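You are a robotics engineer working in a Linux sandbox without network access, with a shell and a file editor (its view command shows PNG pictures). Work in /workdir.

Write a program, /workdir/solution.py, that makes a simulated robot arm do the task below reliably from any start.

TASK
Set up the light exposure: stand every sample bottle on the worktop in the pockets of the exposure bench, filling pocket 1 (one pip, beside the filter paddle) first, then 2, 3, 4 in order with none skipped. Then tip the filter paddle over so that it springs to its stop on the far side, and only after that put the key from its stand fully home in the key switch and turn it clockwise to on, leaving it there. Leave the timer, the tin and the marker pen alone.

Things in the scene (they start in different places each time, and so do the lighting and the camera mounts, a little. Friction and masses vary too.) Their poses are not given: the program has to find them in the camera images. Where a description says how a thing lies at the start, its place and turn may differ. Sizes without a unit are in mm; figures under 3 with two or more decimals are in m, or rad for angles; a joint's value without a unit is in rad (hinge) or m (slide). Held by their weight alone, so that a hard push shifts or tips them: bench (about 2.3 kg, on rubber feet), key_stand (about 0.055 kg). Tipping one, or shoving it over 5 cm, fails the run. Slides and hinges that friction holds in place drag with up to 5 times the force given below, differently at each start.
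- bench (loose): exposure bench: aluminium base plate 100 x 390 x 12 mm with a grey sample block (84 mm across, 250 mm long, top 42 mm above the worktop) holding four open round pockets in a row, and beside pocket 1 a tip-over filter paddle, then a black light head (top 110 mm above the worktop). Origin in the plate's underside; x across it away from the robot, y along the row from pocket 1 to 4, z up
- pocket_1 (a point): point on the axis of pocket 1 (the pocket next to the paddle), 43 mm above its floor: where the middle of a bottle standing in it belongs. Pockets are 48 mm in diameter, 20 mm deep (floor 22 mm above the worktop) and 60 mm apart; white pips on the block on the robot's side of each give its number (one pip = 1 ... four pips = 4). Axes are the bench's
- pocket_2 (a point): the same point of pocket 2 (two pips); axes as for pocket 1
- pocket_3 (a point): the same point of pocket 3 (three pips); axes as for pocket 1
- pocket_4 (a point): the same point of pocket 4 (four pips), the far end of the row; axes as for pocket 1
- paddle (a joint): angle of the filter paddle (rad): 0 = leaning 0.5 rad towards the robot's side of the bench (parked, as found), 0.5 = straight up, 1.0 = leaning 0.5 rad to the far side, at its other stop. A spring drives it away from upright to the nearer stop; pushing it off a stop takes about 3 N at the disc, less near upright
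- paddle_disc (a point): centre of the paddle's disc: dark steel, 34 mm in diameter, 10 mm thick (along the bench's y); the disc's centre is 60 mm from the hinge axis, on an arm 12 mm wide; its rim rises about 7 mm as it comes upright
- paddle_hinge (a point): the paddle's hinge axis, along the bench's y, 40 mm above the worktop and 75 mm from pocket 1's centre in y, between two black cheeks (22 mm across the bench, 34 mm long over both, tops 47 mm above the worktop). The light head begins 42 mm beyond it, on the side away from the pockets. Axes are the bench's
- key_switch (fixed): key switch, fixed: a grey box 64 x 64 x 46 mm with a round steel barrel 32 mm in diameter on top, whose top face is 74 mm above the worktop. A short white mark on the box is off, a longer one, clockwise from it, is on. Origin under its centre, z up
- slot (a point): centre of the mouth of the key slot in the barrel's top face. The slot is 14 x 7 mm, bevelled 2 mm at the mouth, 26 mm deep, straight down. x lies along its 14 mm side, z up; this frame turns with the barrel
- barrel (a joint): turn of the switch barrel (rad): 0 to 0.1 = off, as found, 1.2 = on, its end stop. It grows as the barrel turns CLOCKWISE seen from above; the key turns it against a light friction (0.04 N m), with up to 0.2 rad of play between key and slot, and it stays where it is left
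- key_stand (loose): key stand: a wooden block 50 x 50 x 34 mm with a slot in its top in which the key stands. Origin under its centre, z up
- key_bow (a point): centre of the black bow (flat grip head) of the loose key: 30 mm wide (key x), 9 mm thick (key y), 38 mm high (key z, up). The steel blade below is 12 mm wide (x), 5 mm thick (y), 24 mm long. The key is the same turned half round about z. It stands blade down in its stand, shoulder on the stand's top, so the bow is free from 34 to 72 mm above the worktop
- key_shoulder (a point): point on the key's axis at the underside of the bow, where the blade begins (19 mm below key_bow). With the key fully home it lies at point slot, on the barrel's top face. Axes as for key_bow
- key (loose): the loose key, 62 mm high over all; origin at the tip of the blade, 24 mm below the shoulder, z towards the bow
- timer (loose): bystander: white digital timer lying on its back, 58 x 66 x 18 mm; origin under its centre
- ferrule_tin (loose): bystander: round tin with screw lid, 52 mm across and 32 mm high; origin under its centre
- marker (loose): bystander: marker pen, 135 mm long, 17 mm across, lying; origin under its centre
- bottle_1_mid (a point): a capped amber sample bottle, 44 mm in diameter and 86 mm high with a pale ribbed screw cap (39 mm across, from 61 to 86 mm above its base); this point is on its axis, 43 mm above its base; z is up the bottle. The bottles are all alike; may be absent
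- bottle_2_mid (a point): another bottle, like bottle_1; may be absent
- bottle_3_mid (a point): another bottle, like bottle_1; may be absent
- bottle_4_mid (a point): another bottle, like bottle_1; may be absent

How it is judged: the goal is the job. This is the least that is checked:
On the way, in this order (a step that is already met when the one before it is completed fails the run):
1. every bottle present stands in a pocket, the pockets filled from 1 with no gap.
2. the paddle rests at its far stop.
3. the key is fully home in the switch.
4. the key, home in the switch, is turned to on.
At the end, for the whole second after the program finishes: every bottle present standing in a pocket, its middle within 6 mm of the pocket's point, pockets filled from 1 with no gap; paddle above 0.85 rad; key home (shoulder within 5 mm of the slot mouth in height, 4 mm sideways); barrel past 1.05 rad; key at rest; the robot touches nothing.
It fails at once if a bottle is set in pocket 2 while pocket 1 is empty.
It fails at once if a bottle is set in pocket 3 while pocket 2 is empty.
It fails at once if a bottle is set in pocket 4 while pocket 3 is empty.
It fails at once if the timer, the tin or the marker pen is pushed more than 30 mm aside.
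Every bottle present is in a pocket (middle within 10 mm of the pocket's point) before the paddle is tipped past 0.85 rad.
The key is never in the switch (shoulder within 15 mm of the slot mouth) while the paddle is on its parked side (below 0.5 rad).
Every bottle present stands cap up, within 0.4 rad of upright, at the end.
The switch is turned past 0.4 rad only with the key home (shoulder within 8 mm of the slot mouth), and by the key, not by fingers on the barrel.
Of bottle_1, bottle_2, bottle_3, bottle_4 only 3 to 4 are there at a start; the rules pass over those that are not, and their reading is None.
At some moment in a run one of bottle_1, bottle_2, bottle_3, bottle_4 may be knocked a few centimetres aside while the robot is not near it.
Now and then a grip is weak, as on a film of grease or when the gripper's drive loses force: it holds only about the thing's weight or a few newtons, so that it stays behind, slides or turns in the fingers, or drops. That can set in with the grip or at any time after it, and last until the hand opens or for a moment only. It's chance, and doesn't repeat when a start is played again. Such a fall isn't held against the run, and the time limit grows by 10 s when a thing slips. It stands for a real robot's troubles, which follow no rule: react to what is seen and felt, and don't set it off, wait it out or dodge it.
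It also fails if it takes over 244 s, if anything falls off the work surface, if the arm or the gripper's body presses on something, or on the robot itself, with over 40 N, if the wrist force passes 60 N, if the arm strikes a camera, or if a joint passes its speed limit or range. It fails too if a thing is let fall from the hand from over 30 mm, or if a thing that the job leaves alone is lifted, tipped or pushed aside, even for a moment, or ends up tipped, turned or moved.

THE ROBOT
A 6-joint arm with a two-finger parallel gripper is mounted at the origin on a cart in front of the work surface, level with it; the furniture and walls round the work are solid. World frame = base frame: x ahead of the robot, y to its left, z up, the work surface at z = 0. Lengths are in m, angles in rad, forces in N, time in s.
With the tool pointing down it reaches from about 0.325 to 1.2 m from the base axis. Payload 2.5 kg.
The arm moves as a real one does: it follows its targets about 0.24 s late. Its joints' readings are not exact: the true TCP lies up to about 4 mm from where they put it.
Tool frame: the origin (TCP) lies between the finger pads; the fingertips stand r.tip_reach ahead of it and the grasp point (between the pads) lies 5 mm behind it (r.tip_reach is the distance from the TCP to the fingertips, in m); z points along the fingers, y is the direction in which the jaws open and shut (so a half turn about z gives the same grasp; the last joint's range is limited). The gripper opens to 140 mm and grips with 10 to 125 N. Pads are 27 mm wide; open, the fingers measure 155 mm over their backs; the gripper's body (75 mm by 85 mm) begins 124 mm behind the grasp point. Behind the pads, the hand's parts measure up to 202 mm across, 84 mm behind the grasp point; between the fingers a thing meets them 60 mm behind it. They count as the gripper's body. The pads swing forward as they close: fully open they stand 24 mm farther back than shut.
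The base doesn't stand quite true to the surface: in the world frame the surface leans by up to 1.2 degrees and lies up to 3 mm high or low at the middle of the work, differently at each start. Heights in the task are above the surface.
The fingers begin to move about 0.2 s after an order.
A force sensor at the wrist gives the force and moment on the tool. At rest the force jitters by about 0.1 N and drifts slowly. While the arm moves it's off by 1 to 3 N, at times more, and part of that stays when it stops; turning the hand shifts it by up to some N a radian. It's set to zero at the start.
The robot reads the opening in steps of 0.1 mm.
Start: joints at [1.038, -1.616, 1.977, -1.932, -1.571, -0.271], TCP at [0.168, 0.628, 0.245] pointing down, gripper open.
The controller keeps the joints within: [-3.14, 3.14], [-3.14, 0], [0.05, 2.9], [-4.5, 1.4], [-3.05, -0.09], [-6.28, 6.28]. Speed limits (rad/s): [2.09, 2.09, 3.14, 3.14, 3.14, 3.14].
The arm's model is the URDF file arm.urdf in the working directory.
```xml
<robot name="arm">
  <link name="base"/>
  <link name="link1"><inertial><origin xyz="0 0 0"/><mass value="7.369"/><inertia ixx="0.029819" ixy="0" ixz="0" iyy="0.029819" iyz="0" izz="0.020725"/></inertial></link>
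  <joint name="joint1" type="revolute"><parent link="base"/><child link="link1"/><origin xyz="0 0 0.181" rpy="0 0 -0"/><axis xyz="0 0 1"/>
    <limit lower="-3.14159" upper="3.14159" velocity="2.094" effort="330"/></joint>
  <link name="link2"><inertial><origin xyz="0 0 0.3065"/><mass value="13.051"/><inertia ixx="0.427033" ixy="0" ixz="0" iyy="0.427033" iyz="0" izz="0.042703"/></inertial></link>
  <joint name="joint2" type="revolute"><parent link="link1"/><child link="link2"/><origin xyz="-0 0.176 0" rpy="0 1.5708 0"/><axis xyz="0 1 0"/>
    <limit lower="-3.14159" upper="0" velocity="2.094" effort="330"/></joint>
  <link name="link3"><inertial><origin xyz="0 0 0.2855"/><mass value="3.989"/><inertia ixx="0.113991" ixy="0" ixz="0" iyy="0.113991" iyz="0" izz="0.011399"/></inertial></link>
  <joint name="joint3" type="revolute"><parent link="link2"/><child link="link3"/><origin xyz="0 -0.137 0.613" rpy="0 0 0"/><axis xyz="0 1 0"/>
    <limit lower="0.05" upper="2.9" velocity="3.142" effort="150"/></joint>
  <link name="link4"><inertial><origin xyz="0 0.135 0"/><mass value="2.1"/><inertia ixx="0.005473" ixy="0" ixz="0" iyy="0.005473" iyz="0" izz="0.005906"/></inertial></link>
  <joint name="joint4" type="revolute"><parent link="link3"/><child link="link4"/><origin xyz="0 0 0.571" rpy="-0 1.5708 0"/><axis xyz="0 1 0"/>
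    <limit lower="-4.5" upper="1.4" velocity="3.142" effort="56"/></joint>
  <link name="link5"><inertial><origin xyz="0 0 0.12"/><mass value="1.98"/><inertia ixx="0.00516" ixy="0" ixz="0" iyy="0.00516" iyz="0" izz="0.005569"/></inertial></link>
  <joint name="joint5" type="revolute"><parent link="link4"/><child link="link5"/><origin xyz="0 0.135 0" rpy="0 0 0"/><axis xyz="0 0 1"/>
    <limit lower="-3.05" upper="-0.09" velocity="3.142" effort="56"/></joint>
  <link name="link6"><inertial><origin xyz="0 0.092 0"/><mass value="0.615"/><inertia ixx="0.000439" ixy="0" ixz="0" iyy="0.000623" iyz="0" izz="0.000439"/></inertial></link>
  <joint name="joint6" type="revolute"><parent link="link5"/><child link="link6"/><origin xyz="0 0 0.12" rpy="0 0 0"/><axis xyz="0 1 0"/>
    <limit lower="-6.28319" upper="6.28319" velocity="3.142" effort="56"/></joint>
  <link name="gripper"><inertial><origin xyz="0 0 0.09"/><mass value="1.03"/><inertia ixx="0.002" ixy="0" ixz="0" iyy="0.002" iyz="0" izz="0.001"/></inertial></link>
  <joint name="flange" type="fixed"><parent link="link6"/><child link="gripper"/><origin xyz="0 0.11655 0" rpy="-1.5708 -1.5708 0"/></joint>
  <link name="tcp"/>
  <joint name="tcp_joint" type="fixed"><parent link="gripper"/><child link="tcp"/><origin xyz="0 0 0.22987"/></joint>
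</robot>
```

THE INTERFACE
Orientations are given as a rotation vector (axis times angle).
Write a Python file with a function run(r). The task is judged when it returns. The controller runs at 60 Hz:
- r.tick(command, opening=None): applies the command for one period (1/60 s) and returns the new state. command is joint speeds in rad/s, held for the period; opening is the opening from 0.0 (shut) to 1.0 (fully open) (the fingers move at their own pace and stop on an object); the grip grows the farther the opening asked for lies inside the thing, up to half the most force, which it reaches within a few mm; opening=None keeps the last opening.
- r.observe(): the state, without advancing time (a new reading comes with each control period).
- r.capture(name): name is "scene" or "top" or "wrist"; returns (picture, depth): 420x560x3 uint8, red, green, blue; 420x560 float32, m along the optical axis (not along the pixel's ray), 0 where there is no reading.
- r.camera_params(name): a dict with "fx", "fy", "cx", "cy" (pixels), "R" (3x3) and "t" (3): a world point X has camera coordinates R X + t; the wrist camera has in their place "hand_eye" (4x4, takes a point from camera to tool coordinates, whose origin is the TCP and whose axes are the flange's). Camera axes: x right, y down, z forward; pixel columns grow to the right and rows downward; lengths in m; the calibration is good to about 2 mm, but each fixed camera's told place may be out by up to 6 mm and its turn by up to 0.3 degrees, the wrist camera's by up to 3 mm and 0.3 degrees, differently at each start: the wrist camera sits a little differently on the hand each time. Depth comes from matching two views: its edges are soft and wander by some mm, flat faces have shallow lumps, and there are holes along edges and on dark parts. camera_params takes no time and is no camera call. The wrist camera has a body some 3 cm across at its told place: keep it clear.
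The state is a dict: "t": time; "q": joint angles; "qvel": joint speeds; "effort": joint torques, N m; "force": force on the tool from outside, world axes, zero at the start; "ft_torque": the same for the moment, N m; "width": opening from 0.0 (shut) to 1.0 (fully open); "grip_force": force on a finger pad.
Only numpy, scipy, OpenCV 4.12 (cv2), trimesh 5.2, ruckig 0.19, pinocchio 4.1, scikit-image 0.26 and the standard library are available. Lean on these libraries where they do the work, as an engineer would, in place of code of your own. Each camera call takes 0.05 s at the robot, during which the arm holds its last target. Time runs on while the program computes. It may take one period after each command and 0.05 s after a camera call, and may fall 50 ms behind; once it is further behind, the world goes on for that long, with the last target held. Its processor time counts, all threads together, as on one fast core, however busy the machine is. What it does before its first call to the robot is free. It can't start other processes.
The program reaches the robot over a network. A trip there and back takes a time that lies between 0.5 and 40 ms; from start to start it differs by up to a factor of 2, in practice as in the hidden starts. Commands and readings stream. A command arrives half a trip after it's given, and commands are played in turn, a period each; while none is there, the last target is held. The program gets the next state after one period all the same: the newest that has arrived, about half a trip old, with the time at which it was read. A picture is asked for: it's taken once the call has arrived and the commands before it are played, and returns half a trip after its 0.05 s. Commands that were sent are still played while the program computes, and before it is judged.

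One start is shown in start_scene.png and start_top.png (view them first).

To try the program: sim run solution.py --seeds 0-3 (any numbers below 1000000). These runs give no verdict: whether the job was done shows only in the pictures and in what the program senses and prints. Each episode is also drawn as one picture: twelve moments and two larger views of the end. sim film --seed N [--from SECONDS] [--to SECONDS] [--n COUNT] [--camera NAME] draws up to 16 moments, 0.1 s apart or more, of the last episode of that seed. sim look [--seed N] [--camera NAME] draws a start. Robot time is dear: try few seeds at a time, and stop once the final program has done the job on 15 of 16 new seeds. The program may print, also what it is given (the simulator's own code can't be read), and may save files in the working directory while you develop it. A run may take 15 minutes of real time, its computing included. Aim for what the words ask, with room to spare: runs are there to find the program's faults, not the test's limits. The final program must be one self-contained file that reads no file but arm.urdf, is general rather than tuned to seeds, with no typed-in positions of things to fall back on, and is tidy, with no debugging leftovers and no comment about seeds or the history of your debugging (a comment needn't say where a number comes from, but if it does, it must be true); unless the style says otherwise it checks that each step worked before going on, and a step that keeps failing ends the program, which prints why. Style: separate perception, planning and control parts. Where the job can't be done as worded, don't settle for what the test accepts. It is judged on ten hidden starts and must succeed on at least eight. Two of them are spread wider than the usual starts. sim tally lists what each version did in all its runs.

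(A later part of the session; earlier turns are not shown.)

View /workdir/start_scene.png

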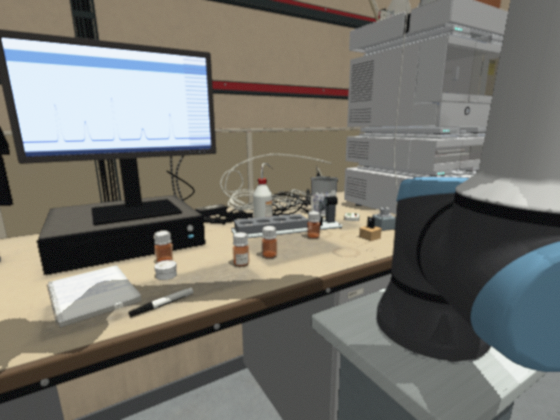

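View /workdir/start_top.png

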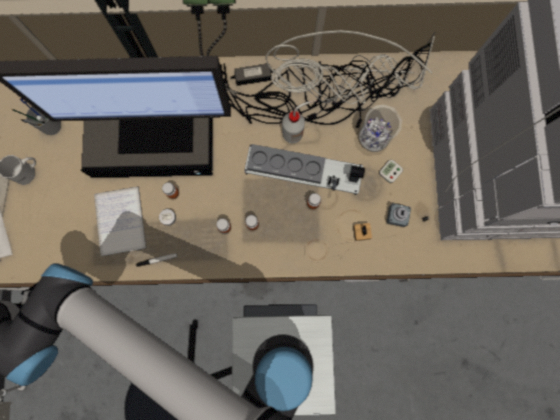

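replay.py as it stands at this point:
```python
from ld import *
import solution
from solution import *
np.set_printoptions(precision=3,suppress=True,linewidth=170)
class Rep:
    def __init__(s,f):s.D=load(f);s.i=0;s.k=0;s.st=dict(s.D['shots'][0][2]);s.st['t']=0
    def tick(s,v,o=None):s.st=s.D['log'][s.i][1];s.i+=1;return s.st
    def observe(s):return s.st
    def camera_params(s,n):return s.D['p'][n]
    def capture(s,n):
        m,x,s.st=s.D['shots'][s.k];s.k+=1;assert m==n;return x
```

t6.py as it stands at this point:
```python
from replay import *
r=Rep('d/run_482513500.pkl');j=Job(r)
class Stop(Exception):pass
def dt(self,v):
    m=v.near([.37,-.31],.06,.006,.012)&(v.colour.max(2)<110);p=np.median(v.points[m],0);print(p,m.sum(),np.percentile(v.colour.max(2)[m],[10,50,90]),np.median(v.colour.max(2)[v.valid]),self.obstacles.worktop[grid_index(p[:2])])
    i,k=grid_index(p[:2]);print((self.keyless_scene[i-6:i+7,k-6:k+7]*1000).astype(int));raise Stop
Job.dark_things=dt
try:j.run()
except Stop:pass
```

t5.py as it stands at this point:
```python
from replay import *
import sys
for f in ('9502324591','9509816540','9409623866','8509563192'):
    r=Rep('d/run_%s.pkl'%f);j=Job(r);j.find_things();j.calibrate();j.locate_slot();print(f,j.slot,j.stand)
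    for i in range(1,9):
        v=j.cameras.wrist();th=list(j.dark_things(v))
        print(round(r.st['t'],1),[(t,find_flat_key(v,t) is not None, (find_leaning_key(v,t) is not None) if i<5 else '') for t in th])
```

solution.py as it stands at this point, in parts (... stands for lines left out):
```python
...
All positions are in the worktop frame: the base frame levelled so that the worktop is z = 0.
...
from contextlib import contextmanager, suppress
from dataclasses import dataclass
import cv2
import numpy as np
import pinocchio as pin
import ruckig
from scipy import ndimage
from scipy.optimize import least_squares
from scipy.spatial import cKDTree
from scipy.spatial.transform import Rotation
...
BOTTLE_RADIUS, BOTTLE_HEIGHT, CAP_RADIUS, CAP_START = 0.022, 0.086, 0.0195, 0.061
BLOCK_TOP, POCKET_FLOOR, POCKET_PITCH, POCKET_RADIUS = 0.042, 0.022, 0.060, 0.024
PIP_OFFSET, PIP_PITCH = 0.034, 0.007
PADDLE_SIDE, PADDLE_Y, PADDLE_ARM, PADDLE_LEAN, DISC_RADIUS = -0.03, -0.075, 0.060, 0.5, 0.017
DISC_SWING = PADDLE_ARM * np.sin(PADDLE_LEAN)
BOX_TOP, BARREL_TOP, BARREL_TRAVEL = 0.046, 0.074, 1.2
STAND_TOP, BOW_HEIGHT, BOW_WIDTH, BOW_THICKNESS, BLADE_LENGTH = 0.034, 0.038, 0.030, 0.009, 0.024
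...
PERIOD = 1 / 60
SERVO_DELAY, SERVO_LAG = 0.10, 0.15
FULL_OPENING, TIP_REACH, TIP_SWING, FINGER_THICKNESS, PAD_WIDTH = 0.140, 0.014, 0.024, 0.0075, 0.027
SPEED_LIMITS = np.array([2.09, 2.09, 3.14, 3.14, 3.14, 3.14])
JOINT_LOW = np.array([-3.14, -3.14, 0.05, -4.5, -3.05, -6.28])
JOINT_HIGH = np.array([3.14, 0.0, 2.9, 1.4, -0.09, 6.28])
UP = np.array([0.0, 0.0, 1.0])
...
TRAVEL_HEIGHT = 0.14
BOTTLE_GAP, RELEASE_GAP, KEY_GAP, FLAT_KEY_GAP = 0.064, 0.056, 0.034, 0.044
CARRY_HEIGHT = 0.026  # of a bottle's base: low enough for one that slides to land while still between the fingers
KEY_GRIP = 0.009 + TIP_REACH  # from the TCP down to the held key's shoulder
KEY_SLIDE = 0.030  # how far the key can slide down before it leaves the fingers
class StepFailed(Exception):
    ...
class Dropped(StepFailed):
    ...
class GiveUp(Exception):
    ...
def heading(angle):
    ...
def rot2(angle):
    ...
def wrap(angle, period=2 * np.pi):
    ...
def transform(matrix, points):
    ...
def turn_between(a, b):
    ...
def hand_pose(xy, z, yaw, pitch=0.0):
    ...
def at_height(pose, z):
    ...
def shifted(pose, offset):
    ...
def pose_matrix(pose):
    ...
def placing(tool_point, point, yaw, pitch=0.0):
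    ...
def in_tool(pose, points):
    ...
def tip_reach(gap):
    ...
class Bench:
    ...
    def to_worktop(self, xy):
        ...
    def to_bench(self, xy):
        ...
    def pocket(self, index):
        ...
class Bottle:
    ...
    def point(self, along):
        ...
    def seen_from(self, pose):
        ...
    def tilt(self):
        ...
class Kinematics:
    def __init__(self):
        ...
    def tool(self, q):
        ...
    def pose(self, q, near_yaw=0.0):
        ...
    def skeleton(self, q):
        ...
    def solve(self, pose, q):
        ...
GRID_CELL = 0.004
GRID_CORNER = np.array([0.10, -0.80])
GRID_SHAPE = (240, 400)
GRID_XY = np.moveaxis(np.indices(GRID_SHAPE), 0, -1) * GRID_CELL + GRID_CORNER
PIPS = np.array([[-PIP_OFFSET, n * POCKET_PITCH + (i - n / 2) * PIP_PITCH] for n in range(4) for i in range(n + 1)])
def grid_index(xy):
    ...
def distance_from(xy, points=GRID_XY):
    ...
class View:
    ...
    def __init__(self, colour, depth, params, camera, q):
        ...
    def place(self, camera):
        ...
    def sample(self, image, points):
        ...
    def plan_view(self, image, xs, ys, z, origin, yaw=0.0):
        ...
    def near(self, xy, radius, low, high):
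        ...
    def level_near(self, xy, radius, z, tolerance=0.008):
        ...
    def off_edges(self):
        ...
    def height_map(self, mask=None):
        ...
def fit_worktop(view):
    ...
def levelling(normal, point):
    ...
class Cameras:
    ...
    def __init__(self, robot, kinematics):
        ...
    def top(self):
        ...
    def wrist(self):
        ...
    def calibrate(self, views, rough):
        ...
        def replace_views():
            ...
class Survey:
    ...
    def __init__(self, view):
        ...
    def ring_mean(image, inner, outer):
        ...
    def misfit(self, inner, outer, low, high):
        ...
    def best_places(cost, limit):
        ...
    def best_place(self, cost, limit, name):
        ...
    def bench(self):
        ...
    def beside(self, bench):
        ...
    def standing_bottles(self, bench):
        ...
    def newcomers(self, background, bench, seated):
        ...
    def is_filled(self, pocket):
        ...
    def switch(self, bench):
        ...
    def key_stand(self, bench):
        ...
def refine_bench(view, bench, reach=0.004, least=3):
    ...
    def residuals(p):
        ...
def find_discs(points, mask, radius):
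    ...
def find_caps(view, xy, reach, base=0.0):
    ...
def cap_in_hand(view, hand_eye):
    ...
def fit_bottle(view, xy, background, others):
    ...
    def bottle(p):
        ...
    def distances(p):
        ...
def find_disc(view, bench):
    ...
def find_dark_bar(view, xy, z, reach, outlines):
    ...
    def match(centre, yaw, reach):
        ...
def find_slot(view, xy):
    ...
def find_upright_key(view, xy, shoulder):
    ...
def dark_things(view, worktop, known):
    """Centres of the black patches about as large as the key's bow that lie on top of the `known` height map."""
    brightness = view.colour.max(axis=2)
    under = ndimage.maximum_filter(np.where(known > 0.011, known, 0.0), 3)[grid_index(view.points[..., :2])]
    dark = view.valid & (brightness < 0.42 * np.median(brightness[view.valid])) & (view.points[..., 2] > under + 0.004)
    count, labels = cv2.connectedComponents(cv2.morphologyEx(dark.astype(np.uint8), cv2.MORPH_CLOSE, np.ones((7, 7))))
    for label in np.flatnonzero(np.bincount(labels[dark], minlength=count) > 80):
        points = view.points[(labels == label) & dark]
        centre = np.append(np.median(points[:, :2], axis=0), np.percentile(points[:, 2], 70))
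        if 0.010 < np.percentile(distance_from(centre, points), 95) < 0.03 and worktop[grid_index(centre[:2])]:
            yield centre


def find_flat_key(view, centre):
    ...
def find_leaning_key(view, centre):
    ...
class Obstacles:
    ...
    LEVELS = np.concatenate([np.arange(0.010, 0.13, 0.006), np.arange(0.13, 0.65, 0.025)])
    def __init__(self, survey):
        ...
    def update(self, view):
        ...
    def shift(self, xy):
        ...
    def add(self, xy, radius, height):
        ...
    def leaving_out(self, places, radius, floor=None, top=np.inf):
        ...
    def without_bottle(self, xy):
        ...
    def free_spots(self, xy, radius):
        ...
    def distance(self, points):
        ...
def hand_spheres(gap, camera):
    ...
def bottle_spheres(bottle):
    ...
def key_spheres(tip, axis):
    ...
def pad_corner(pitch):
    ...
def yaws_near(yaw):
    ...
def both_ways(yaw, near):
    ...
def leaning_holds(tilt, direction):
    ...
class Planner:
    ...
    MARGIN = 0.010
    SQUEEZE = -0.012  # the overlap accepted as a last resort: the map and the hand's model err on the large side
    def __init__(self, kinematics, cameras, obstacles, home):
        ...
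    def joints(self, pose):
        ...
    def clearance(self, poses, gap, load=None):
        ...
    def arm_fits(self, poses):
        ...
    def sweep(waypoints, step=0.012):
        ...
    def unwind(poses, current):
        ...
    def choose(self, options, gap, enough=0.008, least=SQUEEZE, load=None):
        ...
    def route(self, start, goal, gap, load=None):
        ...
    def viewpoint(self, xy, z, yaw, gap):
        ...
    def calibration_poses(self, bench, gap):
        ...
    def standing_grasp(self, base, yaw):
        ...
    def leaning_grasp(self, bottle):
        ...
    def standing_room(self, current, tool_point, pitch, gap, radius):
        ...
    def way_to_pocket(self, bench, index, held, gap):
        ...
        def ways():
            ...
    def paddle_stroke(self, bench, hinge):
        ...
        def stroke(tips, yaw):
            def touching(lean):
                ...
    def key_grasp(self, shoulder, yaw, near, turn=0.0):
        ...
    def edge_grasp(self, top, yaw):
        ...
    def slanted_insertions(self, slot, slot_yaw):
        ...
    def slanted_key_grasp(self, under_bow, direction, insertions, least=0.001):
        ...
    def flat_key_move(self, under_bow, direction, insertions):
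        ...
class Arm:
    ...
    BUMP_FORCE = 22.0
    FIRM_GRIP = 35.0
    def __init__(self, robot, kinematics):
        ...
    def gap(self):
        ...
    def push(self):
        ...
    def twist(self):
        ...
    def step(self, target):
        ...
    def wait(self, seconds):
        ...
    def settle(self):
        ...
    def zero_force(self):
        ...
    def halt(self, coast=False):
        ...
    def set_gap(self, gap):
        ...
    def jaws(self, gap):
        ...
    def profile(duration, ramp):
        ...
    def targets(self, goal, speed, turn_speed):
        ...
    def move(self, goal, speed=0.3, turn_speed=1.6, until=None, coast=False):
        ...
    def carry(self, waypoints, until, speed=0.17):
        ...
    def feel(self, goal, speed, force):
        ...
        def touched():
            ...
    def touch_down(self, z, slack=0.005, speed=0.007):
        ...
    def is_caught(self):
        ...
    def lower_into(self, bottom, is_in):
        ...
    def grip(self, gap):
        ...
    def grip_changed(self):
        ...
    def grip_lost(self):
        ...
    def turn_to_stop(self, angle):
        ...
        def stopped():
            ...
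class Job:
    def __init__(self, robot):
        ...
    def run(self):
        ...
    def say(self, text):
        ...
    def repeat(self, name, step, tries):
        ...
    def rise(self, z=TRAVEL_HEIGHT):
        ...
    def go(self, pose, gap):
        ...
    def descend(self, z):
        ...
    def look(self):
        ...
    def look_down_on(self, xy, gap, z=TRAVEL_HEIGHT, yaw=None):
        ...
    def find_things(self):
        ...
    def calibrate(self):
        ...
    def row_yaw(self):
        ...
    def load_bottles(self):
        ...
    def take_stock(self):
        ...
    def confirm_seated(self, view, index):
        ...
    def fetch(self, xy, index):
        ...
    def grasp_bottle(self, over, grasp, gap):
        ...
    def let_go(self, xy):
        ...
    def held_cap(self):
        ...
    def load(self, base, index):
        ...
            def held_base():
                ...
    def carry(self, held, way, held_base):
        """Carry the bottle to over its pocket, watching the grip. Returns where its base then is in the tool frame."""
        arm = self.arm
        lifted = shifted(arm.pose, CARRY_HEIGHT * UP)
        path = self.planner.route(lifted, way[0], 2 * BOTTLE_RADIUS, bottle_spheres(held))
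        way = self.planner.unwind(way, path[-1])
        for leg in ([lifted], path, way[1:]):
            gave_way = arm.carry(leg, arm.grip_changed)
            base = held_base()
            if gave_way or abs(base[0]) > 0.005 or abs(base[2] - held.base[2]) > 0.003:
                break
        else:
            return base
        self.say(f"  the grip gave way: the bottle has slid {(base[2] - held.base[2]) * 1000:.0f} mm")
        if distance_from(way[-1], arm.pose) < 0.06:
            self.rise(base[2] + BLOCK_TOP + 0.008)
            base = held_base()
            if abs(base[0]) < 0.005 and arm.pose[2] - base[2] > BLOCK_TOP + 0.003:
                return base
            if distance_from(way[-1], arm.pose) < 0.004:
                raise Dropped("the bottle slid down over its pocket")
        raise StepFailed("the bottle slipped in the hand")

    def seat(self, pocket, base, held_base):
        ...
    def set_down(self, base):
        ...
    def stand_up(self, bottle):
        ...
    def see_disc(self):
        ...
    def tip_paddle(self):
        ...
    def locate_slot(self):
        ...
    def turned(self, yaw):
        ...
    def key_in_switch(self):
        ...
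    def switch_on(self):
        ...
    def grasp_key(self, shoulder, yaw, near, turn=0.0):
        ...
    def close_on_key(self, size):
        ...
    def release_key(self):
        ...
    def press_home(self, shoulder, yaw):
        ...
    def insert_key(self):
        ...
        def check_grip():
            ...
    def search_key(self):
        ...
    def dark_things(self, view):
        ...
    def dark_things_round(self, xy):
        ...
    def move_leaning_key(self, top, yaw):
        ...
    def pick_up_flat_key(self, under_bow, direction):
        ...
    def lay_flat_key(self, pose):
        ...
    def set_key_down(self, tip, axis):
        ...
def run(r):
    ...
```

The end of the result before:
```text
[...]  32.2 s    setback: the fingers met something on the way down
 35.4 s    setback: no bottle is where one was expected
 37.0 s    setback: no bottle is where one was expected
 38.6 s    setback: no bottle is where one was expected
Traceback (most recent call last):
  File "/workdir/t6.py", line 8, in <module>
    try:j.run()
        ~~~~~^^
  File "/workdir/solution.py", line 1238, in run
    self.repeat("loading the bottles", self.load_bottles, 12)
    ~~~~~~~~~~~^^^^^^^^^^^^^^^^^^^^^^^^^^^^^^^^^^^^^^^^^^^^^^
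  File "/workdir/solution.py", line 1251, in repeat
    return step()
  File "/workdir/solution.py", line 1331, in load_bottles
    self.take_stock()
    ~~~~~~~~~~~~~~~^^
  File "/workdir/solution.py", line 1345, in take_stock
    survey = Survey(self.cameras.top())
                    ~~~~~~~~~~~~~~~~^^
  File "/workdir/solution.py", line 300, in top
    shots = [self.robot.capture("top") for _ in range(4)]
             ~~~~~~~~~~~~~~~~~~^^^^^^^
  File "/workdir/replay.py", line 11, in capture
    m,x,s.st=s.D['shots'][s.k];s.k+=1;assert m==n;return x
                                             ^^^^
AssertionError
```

```bash
cd /workdir; cat > t6.py <<'E'
from replay import *
r=Rep('d/run_482513500.pkl');j=Job(r);j.find_things();j.calibrate()
while r.D['shots'][r.k][2]['t']<170.5:
    if r.D['shots'][r.k][0]=='top':r.k+=1;continue
    v=j.cameras.wrist()
    if r.st['grip_force']<1:j.obstacles.update(v)
j.keyless_scene=j.obstacles.heights.copy()
for i in range(4):
    v=j.cameras.wrist()
    m=v.near([.37,-.31],.06,.006,.012)&(v.colour.max(2)<110)
    if m.sum()<50:continue
    p=np.median(v.points[m],0);print(p,m.sum(),np.percentile(v.colour.max(2)[m],[10,50,90]),np.median(v.colour.max(2)[v.valid]),j.obstacles.worktop[grid_index(p[:2])],j.dark_things(v))
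i,k=grid_index(p[:2]);print((j.keyless_scene[i-6:i+7,k-6:k+7]*1000).astype(int))
E
python t6.py | tail -18
```

```text
[ 0.404 -0.342  0.009] 982 [70. 77. 85.] 131.0 True []
[ 0.404 -0.342  0.009] 719 [86. 94. 99.] 163.0 True []
[ 0.406 -0.343  0.009] 542 [78. 87. 90.] 188.0 True []
[[ 1  1  1  1  1  1  1  1  1  1  1  1  1]
 [ 1  1  1  2  1  1  0  1  1  1  1  1  1]
 [ 1  2  1  1  1  1  1  1  1  1  2  1  1]
 [ 2  1  2  1  1  1  1  1  1  0  1  0  1]
 [ 1  2  2  2  1  1  1  0  1  1  1  2  1]
 [ 1  1  1  1  1  1  1  1  0  0  1  1  1]
 [ 1  1  1  1  1  1  1  1  1  1  0  1  1]
 [ 1  1  1  0  1  1  1  1  1  1  1  0  1]
 [ 1  1  1  1  1  1  1  1  1  2  1  1  0]
 [ 1  1  1  2  2  1  1  3  1  1  2  1  1]
 [ 1  1  2  1  0  1  2  1  1  1  1  2  1]
 [47  1  1  1  1  2  1  0  1  1  1  1  1]
 [48 44  0  1  2  1  1  1  1  1  1  1  1]]
```

```bash
cd /workdir; python - <<'E'
exec(open('ed.py').read())
rep("    dark = view.valid & (brightness < 0.42 * np.median(brightness[view.valid])) & (view.points[..., 2] > under + 0.004)\n",
"    dark = view.valid & (brightness < 0.55 * np.percentile(brightness[view.valid], 90))\n    dark &= view.points[..., 2] > under + 0.005\n")
between("        if distance_from(way[-1], arm.pose) < 0.06:","    def seat(",'''        # Over the block the pocket is the nearest safe place, even for a bottle that has slid down onto the block.
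        off_pocket = distance_from(way[-1], arm.pose)
        if abs(base[0]) < 0.005 and off_pocket < 0.06 and arm.pose[2] - base[2] > BLOCK_TOP - 0.004:
            arm.move(at_height(way[-1], arm.pose[2]), 0.04)
            return held_base()
        if off_pocket < 0.006:
            raise Dropped("the bottle slid down into its pocket")
        raise StepFailed("the bottle slipped in the hand")

''')
save()
E
python t6.py | head -3; python t5.py 2>&1 | cut -c1-220 | head -20; sed -n '1,60p;640,760p;1040,1700p' solution.py
```

```text
[ 0.404 -0.342  0.009] 982 [70. 77. 85.] 131.0 True [array([ 0.407, -0.344,  0.009])]
[ 0.404 -0.342  0.009] 719 [86. 94. 99.] 163.0 True [array([ 0.406, -0.344,  0.009])]
[ 0.406 -0.343  0.009] 542 [78. 87. 90.] 188.0 True [array([ 0.622, -0.125,  0.07 ]), array([ 0.409, -0.345,  0.009])]
9502324591 [ 0.388 -0.271  0.074] [ 0.408 -0.394]
12.1 [(array([ 0.41 , -0.396,  0.072]), False, True), (array([ 0.457, -0.479,  0.014]), False, False)]
22.4 [(array([ 0.422, -0.063,  0.049]), False, False), (array([ 0.409, -0.327,  0.01 ]), True, False)]
23.7 [(array([ 0.457, -0.479,  0.014]), False, False), (array([ 0.41 , -0.327,  0.01 ]), True, False)]
25.4 [(array([ 0.409, -0.327,  0.01 ]), True, False)]
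33.3 [(array([ 0.41 , -0.323,  0.01 ]), True, '')]
34.8 [(array([ 0.409, -0.326,  0.01 ]), True, '')]
36.0 [(array([ 0.693, -0.308,  0.142]), False, ''), (array([ 0.346, -0.289,  0.013]), False, ''), (array([ 0.412, -0.326,  0.01 ]), True, ''), (array([ 0.693, -0.349,  0.136]), False, ''), (array([ 0.459, -0.478,  0.013]
37.8 [(array([ 0.413, -0.322,  0.01 ]), False, '')]
9509816540 [ 0.454 -0.356  0.074] [ 0.409 -0.175]
12.4 [(array([ 0.41 , -0.178,  0.071]), False, True)]
22.9 [(array([ 0.46 , -0.479,  0.015]), False, False), (array([ 0.443, -0.297,  0.009]), True, False), (array([ 0.404, -0.208,  0.029]), False, True)]
24.6 [(array([ 0.458, -0.478,  0.014]), False, False), (array([ 0.443, -0.297,  0.01 ]), True, False), (array([ 0.406, -0.208,  0.03 ]), False, True)]
26.3 [(array([ 0.459, -0.478,  0.013]), False, False), (array([ 0.444, -0.297,  0.01 ]), True, False), (array([ 0.401, -0.209,  0.028]), False, True)]
29.4 [(array([ 0.443, -0.296,  0.009]), False, '')]
32.3 [(array([ 0.458, -0.479,  0.013]), False, ''), (array([ 0.443, -0.297,  0.009]), True, ''), (array([ 0.423, -0.203,  0.031]), False, '')]
33.9 [(array([ 0.442, -0.298,  0.01 ]), True, '')]
35.6 [(array([ 0.459, -0.477,  0.014]), False, ''), (array([ 0.443, -0.296,  0.01 ]), True, '')]
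9409623866 [ 0.399 -0.347  0.075] [ 0.382 -0.178]
12.2 [(array([ 0.384, -0.181,  0.073]), False, False)]
"""Set up the light exposure: bottles into the pockets, paddle over, key in and turned on.

Parts: geometry, perception (pictures -> poses), planning (poses -> clear paths),
control (paths -> joint speeds) and the job, which strings them together and checks each step.

All positions are in the worktop frame: the base frame levelled so that the worktop is z = 0.
A hand pose is the vector (x, y, z, yaw, pitch) of the TCP: yaw is the heading of the tool's
x axis (the camera's side), pitch leans the fingers towards that heading, 0 being straight down.
"""
from contextlib import contextmanager, suppress
from dataclasses import dataclass

import cv2
import numpy as np
import pinocchio as pin
import ruckig
from scipy import ndimage
from scipy.optimize import least_squares
from scipy.spatial import cKDTree
from scipy.spatial.transform import Rotation

cv2.setNumThreads(1)

# The things, in metres.
BOTTLE_RADIUS, BOTTLE_HEIGHT, CAP_RADIUS, CAP_START = 0.022, 0.086, 0.0195, 0.061
BLOCK_TOP, POCKET_FLOOR, POCKET_PITCH, POCKET_RADIUS = 0.042, 0.022, 0.060, 0.024
PIP_OFFSET, PIP_PITCH = 0.034, 0.007
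PADDLE_SIDE, PADDLE_Y, PADDLE_ARM, PADDLE_LEAN, DISC_RADIUS = -0.03, -0.075, 0.060, 0.5, 0.017
DISC_SWING = PADDLE_ARM * np.sin(PADDLE_LEAN)
BOX_TOP, BARREL_TOP, BARREL_TRAVEL = 0.046, 0.074, 1.2
STAND_TOP, BOW_HEIGHT, BOW_WIDTH, BOW_THICKNESS, BLADE_LENGTH = 0.034, 0.038, 0.030, 0.009, 0.024

# The robot.
PERIOD = 1 / 60
SERVO_DELAY, SERVO_LAG = 0.10, 0.15
FULL_OPENING, TIP_REACH, TIP_SWING, FINGER_THICKNESS, PAD_WIDTH = 0.140, 0.014, 0.024, 0.0075, 0.027
SPEED_LIMITS = np.array([2.09, 2.09, 3.14, 3.14, 3.14, 3.14])
JOINT_LOW = np.array([-3.14, -3.14, 0.05, -4.5, -3.05, -6.28])
JOINT_HIGH = np.array([3.14, 0.0, 2.9, 1.4, -0.09, 6.28])
UP = np.array([0.0, 0.0, 1.0])

# Choices.
TRAVEL_HEIGHT = 0.14
BOTTLE_GAP, RELEASE_GAP, KEY_GAP, FLAT_KEY_GAP = 0.064, 0.056, 0.034, 0.044
CARRY_HEIGHT = 0.026  # of a bottle's base: low enough for one that slides to land while still between the fingers
KEY_GRIP = 0.009 + TIP_REACH  # from the TCP down to the held key's shoulder
KEY_SLIDE = 0.030  # how far the key can slide down before it leaves the fingers


class StepFailed(Exception):
    """A step did not work; it may be tried again."""


class Dropped(StepFailed):
    """The hand no longer holds what it carried."""


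class GiveUp(Exception):
    """A step keeps failing; the program ends."""

    under = ndimage.maximum_filter(np.where(known > 0.011, known, 0.0), 3)[grid_index(view.points[..., :2])]
    dark = view.valid & (brightness < 0.55 * np.percentile(brightness[view.valid], 90))
    dark &= view.points[..., 2] > under + 0.005
    count, labels = cv2.connectedComponents(cv2.morphologyEx(dark.astype(np.uint8), cv2.MORPH_CLOSE, np.ones((7, 7))))
    for label in np.flatnonzero(np.bincount(labels[dark], minlength=count) > 80):
        points = view.points[(labels == label) & dark]
        centre = np.append(np.median(points[:, :2], axis=0), np.percentile(points[:, 2], 70))
        if 0.010 < np.percentile(distance_from(centre, points), 95) < 0.03 and worktop[grid_index(centre[:2])]:
            yield centre


def find_flat_key(view, centre):
    """For a key lying flat with its bow's face near `centre`: the point under the bow and the heading
    from blade to bow; or None."""
    bow = find_dark_bar(view, centre[:2], centre[2] - 0.002, 0.014, [(BOW_HEIGHT, BOW_WIDTH)])
    if bow is None:
        return None
    for direction in (bow[1], bow[1] + np.pi):
        blade = view.near(bow[0] - (BOW_HEIGHT + BLADE_LENGTH) / 2 * heading(direction), 0.0045, -0.01, 0.1)
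        if blade.sum() > 15 and abs(np.median(view.points[blade, 2]) - centre[2] + 0.002) < 0.0035:
            return np.append(bow[0], centre[2] - BOW_THICKNESS), direction
    return None


def find_leaning_key(view, centre):
    """For a key that leans with its bow near `centre`: the top of the bow and the heading of its width; or None."""
    if centre[2] < 2 * BOW_THICKNESS:
        return None
    fits = (find_dark_bar(view, centre[:2], centre[2], 0.012, [(BOW_WIDTH, foreshortened)])
            for foreshortened in (0.011, 0.018, 0.025, 0.035))
    bow = max(filter(None, fits), key=lambda fit: fit[2], default=None)
    return None if bow is None else (np.append(bow[0], centre[2]), bow[1])


# ====================================================================== planning

class Obstacles:
    """A height map of the scene that tells how far points are from it."""

    LEVELS = np.concatenate([np.arange(0.010, 0.13, 0.006), np.arange(0.13, 0.65, 0.025)])

    def __init__(self, survey):
        self.heights = survey.heights.copy()
        self.background = survey.heights.copy()  # the overhead view, less the bottles that were fetched
        self.worktop = survey.worktop
        self.fields = None

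    def update(self, view):
        """Take over what a wrist view shows. Tall things are kept, as it may look in under them."""
        seen = view.height_map(view.off_edges())
        fresh = np.isfinite(seen) & ((self.heights < 0.125) | (seen > self.heights))
        self.heights[fresh] = seen[fresh]
        self.fields = None

    def shift(self, xy):
        self.heights, self.background, self.worktop = (
            ndimage.shift(layer, xy / GRID_CELL, order=0, mode="nearest")
            for layer in (self.heights, self.background, self.worktop))
        self.fields = None

    def add(self, xy, radius, height):
        np.maximum(self.heights, height, out=self.heights, where=distance_from(xy) < radius)
        self.fields = None

    @contextmanager
    def leaving_out(self, places, radius, floor=None, top=np.inf):
        """Take out a thing that is to be picked up, and put it back if that fails.

        Round the places, what is no higher than `top` is cut down to `floor`, or else to the background.
        """
        before = self.heights.copy()
        for xy in places:
            np.minimum(self.heights, self.background if floor is None else floor, out=self.heights,
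                       where=(distance_from(xy) < radius) & (self.heights <= top))
        self.fields = None
        try:
            yield
        except StepFailed:
            self.heights, self.fields = np.maximum(before, self.heights), None
            raise

    def without_bottle(self, xy):
        """The background, less a bottle that it shows standing at xy."""
        if self.background[grid_index(xy)] < 0.06:
            return self.background
        return np.where(distance_from(xy) < 0.036, 0.0, self.background)

    def free_spots(self, xy, radius):
        """Places on the bare worktop with that much room round them, well apart, the nearest to xy first."""
        free = ndimage.distance_transform_edt(self.heights < 0.007) * GRID_CELL > radius
        free &= ndimage.distance_transform_edt(self.worktop | (self.heights > 0.007)) * GRID_CELL > radius + 0.02
        spots = GRID_XY[::6, ::6][free[::6, ::6]]
        here = [np.array(xy[:2])] if free[grid_index(xy[:2])] else []
        return here + list(spots[np.argsort(distance_from(xy, spots))][:40])

    def distance(self, points):
        if self.fields is None:
            below = np.append(0.007, self.LEVELS[:-1] + 0.002)
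            self.fields = np.dstack([cv2.distanceTransform((self.heights < level).astype(np.uint8), cv2.DIST_L2, 5)
                                     for level in below]).clip(0, 100) * GRID_CELL
        sideways = self.fields[grid_index(points[:, :2])]
        above = np.maximum(points[:, 2:] - self.LEVELS, 0).astype(np.float32)
        return np.sqrt((sideways ** 2 + above ** 2).min(axis=1))


def hand_spheres(gap, camera):
    """Spheres (x, y, z, radius) in the tool frame that cover the hand with its jaws `gap` apart."""
    tip, half, spheres = tip_reach(gap), gap / 2, []
    for side in (-1, 1):
        for x in (-0.009, 0.0, 0.009):
            spheres += [(x, side * (half + 0.004), tip - z, 0.005) for z in (0.004, 0.014, 0.026, 0.038)]
        for x in (-0.007, 0.007):
            spheres += [(x, side * (half + 0.007), tip - z, 0.010) for z in (0.053, 0.068)]
            spheres += [(x, side * y, z, 0.013)
                        for y, z in np.linspace((half + 0.020, tip - 0.084), (0.052, -0.145), 4)]
    spheres += [(0, 0, z, 0.05) for z in (-0.165, -0.2, -0.24, -0.29)]
    return np.array(spheres + [(*camera, 0.03), (0, 0, -0.345, 0.055)])


def bottle_spheres(bottle):
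    """Spheres that cover a held bottle, given in the tool frame."""
        return self.force - self.force_zero

    @property
    def twist(self):
        return self.torque - self.torque_zero

    def step(self, target):
        speed = (target - self.target) / PERIOD
        speed /= max(1.0, np.abs(speed / (0.8 * SPEED_LIMITS)).max())
        self.state = self.robot.tick(speed, self.opening)
        self.target = self.target + speed * PERIOD
        self.force += 0.5 * (self.state["force"] - self.force)
        self.torque += 0.5 * (self.state["ft_torque"] - self.torque)

    def wait(self, seconds):
        for _ in range(round(seconds / PERIOD)):
            self.step(self.target)

    def settle(self):
        for _ in range(45):
            if np.abs(self.state["q"] - self.target).max() < 4e-4:
                break
            self.step(self.target)

    def zero_force(self):
        self.settle()
        self.wait(0.1)
        self.force_zero, self.torque_zero = self.force.copy(), self.torque.copy()

    def halt(self, coast=False):
        """Take the target back to where the arm is now, or with `coast` to where it can stop without backing."""
        q = self.state["q"] + (SERVO_DELAY * self.state["qvel"] if coast else 0.0)
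        while np.abs(q - self.target).max() > 1e-9:
            self.step(q)
        self.pose = self.kinematics.pose(q, self.pose[3])

    def set_gap(self, gap):
        self.opening = gap / FULL_OPENING

    def jaws(self, gap):
        """Order the jaws to a gap and wait until they stand still."""
        self.set_gap(gap)
        self.wait(0.3)
        for _ in range(20):
            before = self.gap
            self.wait(0.07)
            if abs(self.gap - before) < 0.00025:
                break

    @staticmethod
    def profile(duration, ramp):
        """A smooth rise from 0 to 1, a value a period, at a top rate of 1 / duration."""
        limits, trajectory = ruckig.InputParameter(1), ruckig.Trajectory(1)
        limits.target_position = [1.0]
        limits.max_velocity, limits.max_acceleration = [1 / duration], [1 / ramp]
        limits.max_jerk = [8 / ramp]
        ruckig.Ruckig(1).calculate(limits, trajectory)
        times = np.minimum(np.arange(0, trajectory.duration + PERIOD, PERIOD), trajectory.duration)
        return [trajectory.at_time(t)[0][0] for t in times]

    def targets(self, goal, speed, turn_speed):
        """Joint targets along the straight line to the goal, led so as to make up for the servos' lag."""
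        change = goal - self.pose
        length, angle = np.linalg.norm(change[:3]), max(abs(change[3]), 2.5 * abs(change[4]))
        knots, path = np.linspace(0, 1, int(length / 0.005 + angle / 0.04) + 2), [self.target]
        for share in knots[1:]:
            path.append(self.kinematics.solve(self.pose + share * change, path[-1]))
            if path[-1] is None:
                raise StepFailed("the path leaves the arm's reach")
        path = np.array(path)
        joint_time = np.abs(np.diff(path, axis=0) / (0.55 * SPEED_LIMITS)).max() / knots[1]
        shares = self.profile(max(length / speed, angle / turn_speed, joint_time, 0.02),
                              max(length / (3.0 * max(speed, 0.05)), joint_time / 3.0, 0.01))
        shares = np.array(shares) + SERVO_LAG / PERIOD * np.append(np.diff(shares), 0.0)
        place = shares / knots[1]
        index = np.clip(place.astype(int), 0, len(path) - 2)
        return path[index] + (place - index)[:, None] * (path[index + 1] - path[index])

    def move(self, goal, speed=0.3, turn_speed=1.6, until=None, coast=False):
        """Move in a straight line. Returns True if `until()` stopped the motion early."""
        if np.abs(goal - self.pose).max() < 1e-5:
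            return False
        start_force = self.force.copy()
        for target in self.targets(goal, speed, turn_speed):
            self.step(target)
            if until is not None and until():
                self.halt(coast)
                return True
            if min(np.linalg.norm(self.force - start_force), np.linalg.norm(self.force)) > self.BUMP_FORCE:
                self.halt()
                raise StepFailed("the hand bumped into something")
        self.pose = goal.copy()
        return False

    def carry(self, waypoints, until, speed=0.17):
        """Move a load along the waypoints. Returns True if `until()` stopped the motion early."""
        return any(self.move(waypoint, speed, 1.2, until, coast=True) for waypoint in waypoints)
< truncated lines 302-562 >
...t up and note that a bottle is near xy."""
        self.arm.jaws(RELEASE_GAP)
        self.loose.append(np.array(xy[:2]))
        self.obstacles.add(xy, BOTTLE_RADIUS, BOTTLE_HEIGHT)
        self.rise(max(TRAVEL_HEIGHT + 0.005, self.arm.pose[2] + 0.05))

    def held_cap(self):
        self.arm.settle()
        cap = None if self.arm.grip_lost() else cap_in_hand(self.cameras.wrist(), self.cameras.hand_eye)
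        if cap is None:
            raise Dropped("the bottle slipped out of the hand")
        return cap

    def load(self, base, index):
        """Take the bottle that stands at `base` to a pocket."""
        arm, pocket = self.arm, self.bench.pocket(index)
        with self.obstacles.leaving_out([base], 0.034):
            over, grasp = self.planner.standing_grasp(base, self.row_yaw)
            held = Bottle(base, UP).seen_from(grasp)
            way = self.planner.way_to_pocket(self.bench, index, held, 2 * BOTTLE_RADIUS)
            self.grasp_bottle(over, grasp, BOTTLE_GAP)
        try:
            cap_to_base = np.array([0, 0, held.base[2] - self.held_cap()[2]])

            def held_base():
                return self.held_cap() + cap_to_base

            try:
                self.seat(pocket, self.carry(held, way, held_base), held_base)
            except Dropped:
                raise
            except StepFailed:
                self.set_down(held_base() * [0, 0, 1])
                raise
        except StepFailed:
            self.let_go(arm.pose)
            raise
        self.let_go(pocket)
        view = self.look()
        if not self.confirm_seated(view, index):
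            raise StepFailed("the bottle does not stand in its pocket")
        self.loose.pop()
        with suppress(StepFailed):
            self.bench = refine_bench(view, self.bench)

    def carry(self, held, way, held_base):
        """Carry the bottle to over its pocket, watching the grip. Returns where its base then is in the tool frame."""
        arm = self.arm
        lifted = shifted(arm.pose, CARRY_HEIGHT * UP)
        path = self.planner.route(lifted, way[0], 2 * BOTTLE_RADIUS, bottle_spheres(held))
        way = self.planner.unwind(way, path[-1])
        for leg in ([lifted], path, way[1:]):
            gave_way = arm.carry(leg, arm.grip_changed)
            base = held_base()
            if gave_way or abs(base[0]) > 0.005 or abs(base[2] - held.base[2]) > 0.003:
                break
        else:
            return base
        self.say(f"  the grip gave way: the bottle has slid {(base[2] - held.base[2]) * 1000:.0f} mm")
        # Over the block the pocket is the nearest safe place, even for a bottle that has slid down onto the block.
        off_pocket = distance_from(way[-1], arm.pose)
        if abs(base[0]) < 0.005 and off_pocket < 0.06 and arm.pose[2] - base[2] > BLOCK_TOP - 0.004:
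            arm.move(at_height(way[-1], arm.pose[2]), 0.04)
            return held_base()
        if off_pocket < 0.006:
            raise Dropped("the bottle slid down into its pocket")
        raise StepFailed("the bottle slipped in the hand")

    def seat(self, pocket, base, held_base):
        arm = self.arm
        aim = placing(base, np.append(pocket, POCKET_FLOOR), arm.pose[3])
        arm.move(at_height(aim, arm.pose[2]), 0.1)
        arm.move(at_height(aim, min(arm.pose[2], base[2] + BLOCK_TOP + 0.005)), 0.1)
        if not arm.lower_into(aim[2], lambda: arm.pose[2] - held_base()[2] < POCKET_FLOOR + 0.005):
            raise StepFailed("the bottle does not go into the pocket")

    def set_down(self, base):
        """Stand the held bottle, whose base is at `base` in the tool frame, on the worktop close by."""
        arm, z = self.arm, base[2]
        if arm.pose[2] > z + 0.008:
            pose = self.planner.standing_room(arm.pose, base, 0.0, RELEASE_GAP, 0.026)[1]
            if distance_from(pose, arm.pose) > 0.002:
                self.rise(arm.pose[2] + 0.01)
                load = bottle_spheres(Bottle(base, -UP))
                path = self.planner.route(arm.pose, at_height(pose, z + 0.012), arm.gap, load)
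                if arm.carry(path, arm.grip_lost, 0.1):
                    raise Dropped("the bottle slipped out of the hand")
        arm.touch_down(z)

    def stand_up(self, bottle):
        """Take a bottle that lies, leans or stands on something, and stand it on the worktop."""
        arm = self.arm
        self.say(f"  standing up a bottle that is {bottle.tilt:.2f} rad off upright")
        with self.obstacles.leaving_out([bottle.point(along) for along in np.linspace(0.01, 0.076, 4)], 0.03):
            if bottle.tilt < 0.1:
                bottle = Bottle(bottle.point(BOTTLE_HEIGHT / 2) - UP * BOTTLE_HEIGHT / 2, UP)
                over, grasp = self.planner.standing_grasp(bottle.base, arm.pose[3])
            else:
                over, grasp = self.planner.leaning_grasp(bottle)
            held = bottle.seen_from(grasp)
            pitch = np.arctan2(held.axis[0], -held.axis[2])
            pose = self.planner.standing_room(grasp, held.base, pitch, RELEASE_GAP, 0.042)[1]
            path = self.planner.route(shifted(grasp, 0.05 * UP), shifted(pose, 0.012 * UP), 2 * BOTTLE_RADIUS,
                                      bottle_spheres(held))
            self.grasp_bottle(over, grasp, RELEASE_GAP)
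        try:
            if arm.carry([shifted(arm.pose, 0.03 * UP)], arm.grip_changed, 0.08):
                arm.touch_down(grasp[2])
                raise StepFailed("the grip on the bottle gave way")
            if arm.carry(self.planner.unwind(path, arm.pose), arm.grip_lost):
                raise Dropped("the bottle slipped out of the hand")
            arm.touch_down(pose[2], 0.008)
        finally:
            self.let_go(transform(pose_matrix(arm.pose), held.base))

    # ------------------------------------------------------------------ paddle

    def see_disc(self):
        view = self.look_down_on(self.bench.to_worktop([PADDLE_SIDE, PADDLE_Y]), KEY_GAP, 0.15, self.row_yaw)
        return find_disc(view, self.bench)

    def tip_paddle(self):
        arm, disc = self.arm, self.see_disc()
        if self.parked_disc is None:
            self.parked_disc = disc
        if disc[0] - self.parked_disc[0] < DISC_SWING:
            over, *stroke = self.planner.paddle_stroke(self.bench, disc + [DISC_SWING, 0])
            self.go(over, 0.0)
            stroke = self.planner.unwind(stroke, arm.pose)
            self.descend(stroke[0][2])
            for pose, speed in zip(stroke[1:], (0.04, 0.025, 0.03, 0.04)):
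                if arm.feel(pose, speed, 9.0) is not None:
                    break
            arm.move(shifted(arm.pose, -0.008 * heading(self.bench.yaw)), 0.1)
            disc = self.see_disc()
        if disc[0] - self.parked_disc[0] < 2 * DISC_SWING - 0.006:
            raise StepFailed("the paddle is not at its far stop")

    # ------------------------------------------------------------------ key

    def locate_slot(self):
        try:
            self.slot, self.slot_yaw = find_slot(self.look_down_on(self.switch, KEY_GAP, 0.115), self.switch)
        except StepFailed:
            self.look_down_on(self.switch, KEY_GAP, 0.115, self.arm.pose[3] + np.pi / 2)
            raise
        self.off_yaw = self.slot_yaw
        self.keyless_scene = np.minimum(self.obstacles.heights, np.where(distance_from(self.stand) < 0.03, STAND_TOP, 1))

    def turned(self, yaw):
        """The clockwise turn of a heading from the slot's, as it was found."""
        return wrap(self.off_yaw - yaw - BARREL_TRAVEL / 2, np.pi) + BARREL_TRAVEL / 2

    def key_in_switch(self):
        """Shoulder point and heading of the key if it is in the switch; else None, and the slot is measured anew."""
        view = self.look_down_on(self.slot, KEY_GAP, 0.15)
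        key = find_upright_key(view, self.slot[:2], self.slot[2])
        if key is not None and key[0][2] < self.slot[2] + BLADE_LENGTH - 0.005:
            return key
        with suppress(StepFailed):
            self.slot, self.slot_yaw = find_slot(view, self.slot)
        return None

    def switch_on(self):
        """Bring the key from wherever it is to on, and see that it is."""
        key = None if self.key_left_at is None else self.key_in_switch()
        if key is not None:
            self.press_home(*key)
        elif not self.insert_key():
            key = self.key_in_switch()
            if key is None:
                raise StepFailed("the key did not stay in the switch")
            self.press_home(*key)
        self.say("  the key is home")
        try:
            felt_stop = self.arm.turn_to_stop(BARREL_TRAVEL - self.turned(self.arm.pose[3]))
        finally:
            self.release_key()
        key = self.key_in_switch()
        if key is None or abs(key[0][2] - self.slot[2]) > 0.004:
            raise StepFailed("the key is not home in the switch")
        self.say(f"  the key is turned by {self.turned(key[1]):.2f} rad")
        if self.turned(key[1]) < (BARREL_TRAVEL - 0.1 if felt_stop else BARREL_TRAVEL + 0.1):
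            raise StepFailed("the switch is not at its stop")

    def grasp_key(self, shoulder, yaw, near, turn=0.0):
        with self.obstacles.leaving_out([shoulder], 0.021, shoulder[2]):
            over, grasp = self.planner.key_grasp(shoulder, yaw, near, turn)
            self.go(over, KEY_GAP)
            self.descend(grasp[2])
            self.close_on_key(BOW_THICKNESS)

    def close_on_key(self, size):
        self.arm.grip(0.0)
        if abs(self.arm.gap - size) > 0.006:
            self.release_key()
            raise StepFailed("the fingers did not close on the key")

    def release_key(self):
        self.key_left_at = self.arm.pose[:2].copy()
        self.arm.jaws(max(KEY_GAP, self.arm.gap + 0.016))
        self.rise(max(TRAVEL_HEIGHT, self.arm.pose[2] + 0.04))

    def press_home(self, shoulder, yaw):
        """Take a fresh hold of the key in the switch and press it right down."""
        arm, home = self.arm, self.slot[2] + KEY_GRIP
        self.grasp_key(np.append(self.slot[:2], max(shoulder[2], self.slot[2])), yaw, arm.pose[3], BARREL_TRAVEL + 0.3)
        arm.lower_into(home, arm.is_caught)
        if arm.pose[2] > home + 0.004:
            self.release_key()
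            raise StepFailed("the key does not go fully home")

    def insert_key(self):
        """Fetch the key and put it in the slot. Returns whether the hand still holds it, ready to turn."""
        arm = self.arm
        upright, flat = self.search_key()
        if upright is not None:
            home = self.planner.key_grasp(self.slot, self.slot_yaw, arm.pose[3], BARREL_TRAVEL + 0.3)[1]
            self.grasp_key(*upright, near=home[3])
            tip, axis, room = np.array([0, 0, KEY_GRIP + BLADE_LENGTH]), -UP, KEY_SLIDE
        else:
            (tip, axis, home), room = self.pick_up_flat_key(*flat), 0.012

        gripped_at = arm.pose.copy()
        if arm.move(shifted(arm.pose, (BLADE_LENGTH - 0.004) * UP), 0.05, until=arm.grip_changed):
            arm.touch_down(gripped_at[2], 0.002)
            self.release_key()
            raise StepFailed("the grip on the key gave way")

        def check_grip():
            if arm.grip_lost():
                raise Dropped("the key slipped out of the hand")
            return True

        try:
            over = shifted(home, (BLADE_LENGTH + room) * UP)
            start = at_height(arm.pose, max(over[2], gripped_at[2] + BLADE_LENGTH + room))
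            path = self.planner.route(start, over, arm.gap, key_spheres(tip - (room - 0.012) * axis, axis))
            arm.carry(path, arm.grip_lost)
            arm.settle()
            check_grip()
            if not (arm.lower_into(home[2], lambda: check_grip() and arm.is_caught()) and check_grip()):
                raise StepFailed("the key does not go into the slot")
        except StepFailed:
            if not arm.grip_lost():
                self.set_key_down(tip, axis)
            self.release_key()
            raise
        if upright is not None and arm.pose[2] < home[2] + 0.004 and not arm.grip_changed():
            return True
        self.release_key()
        return False

    def search_key(self):
        """The key outside the switch, as (upright, None) or (None, flat): in its stand, or where it has fallen."""
        last = self.stand if self.key_left_at is None else self.key_left_at
        if distance_from(self.stand, last) < 0.03:
            upright = find_upright_key(self.look_down_on(self.stand, KEY_GAP, 0.11), self.stand, STAND_TOP)
            if upright is not None:
                return upright, None
        for thing in self.dark_things_round(last):
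            view = self.look_down_on(thing, KEY_GAP, max(TRAVEL_HEIGHT, thing[2] + 0.04))
            thing = min(self.dark_things(view), key=lambda seen: distance_from(thing, seen), default=thing)
            upright = find_upright_key(view, thing[:2], thing[2] - BOW_HEIGHT) if thing[2] > 0.05 else None
            if upright is not None:
                with suppress(StepFailed), self.obstacles.leaving_out([upright[0]], 0.021, upright[0][2]):
                    self.planner.key_grasp(*upright, self.arm.pose[3])
                    return upright, None
            flat = find_flat_key(view, thing)
            if flat is not None:
                return None, flat
            leaning = find_leaning_key(view, thing)
            if leaning is not None:
                self.move_leaning_key(*leaning)
                raise StepFailed("the key leaned on something and had to be moved first")
        raise StepFailed("the key is nowhere to be seen")

    def dark_things(self, view):
        light_head_and_paddle = self.bench.to_worktop([0.0, PADDLE_Y - 0.04])
        return [thing for thing in dark_things(view, self.obstacles.worktop, self.keyless_scene)
                if thing[2] < 0.03 or distance_from(light_head_and_paddle, thing) > 0.07]

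    def dark_things_round(self, xy):
        """Look round a place, yielding each thing that may be the key's bow."""
        tried = []
        for place in [xy] + [xy + 0.12 * heading(angle) for angle in np.arange(4) * np.pi / 2]:
            try:
                things = self.dark_things(self.look_down_on(place, BOTTLE_GAP, 0.22))
            except StepFailed:
                continue
            for thing in sorted(things, key=lambda thing: distance_from(xy, thing))[:3]:
                if all(distance_from(thing, other) > 0.02 for other in tried):
                    tried.append(thing)
                    yield thing

    def move_leaning_key(self, top, yaw):
        with self.obstacles.leaving_out([top], 0.018, top[2] - 0.025):
            over, grasp = self.planner.edge_grasp(top, yaw)
            self.go(over, FLAT_KEY_GAP)
            self.descend(grasp[2])
            self.close_on_key(BOW_WIDTH)
        try:
            self.set_key_down(np.array([0, 0, TIP_REACH + 0.028]), -UP)
        finally:
```

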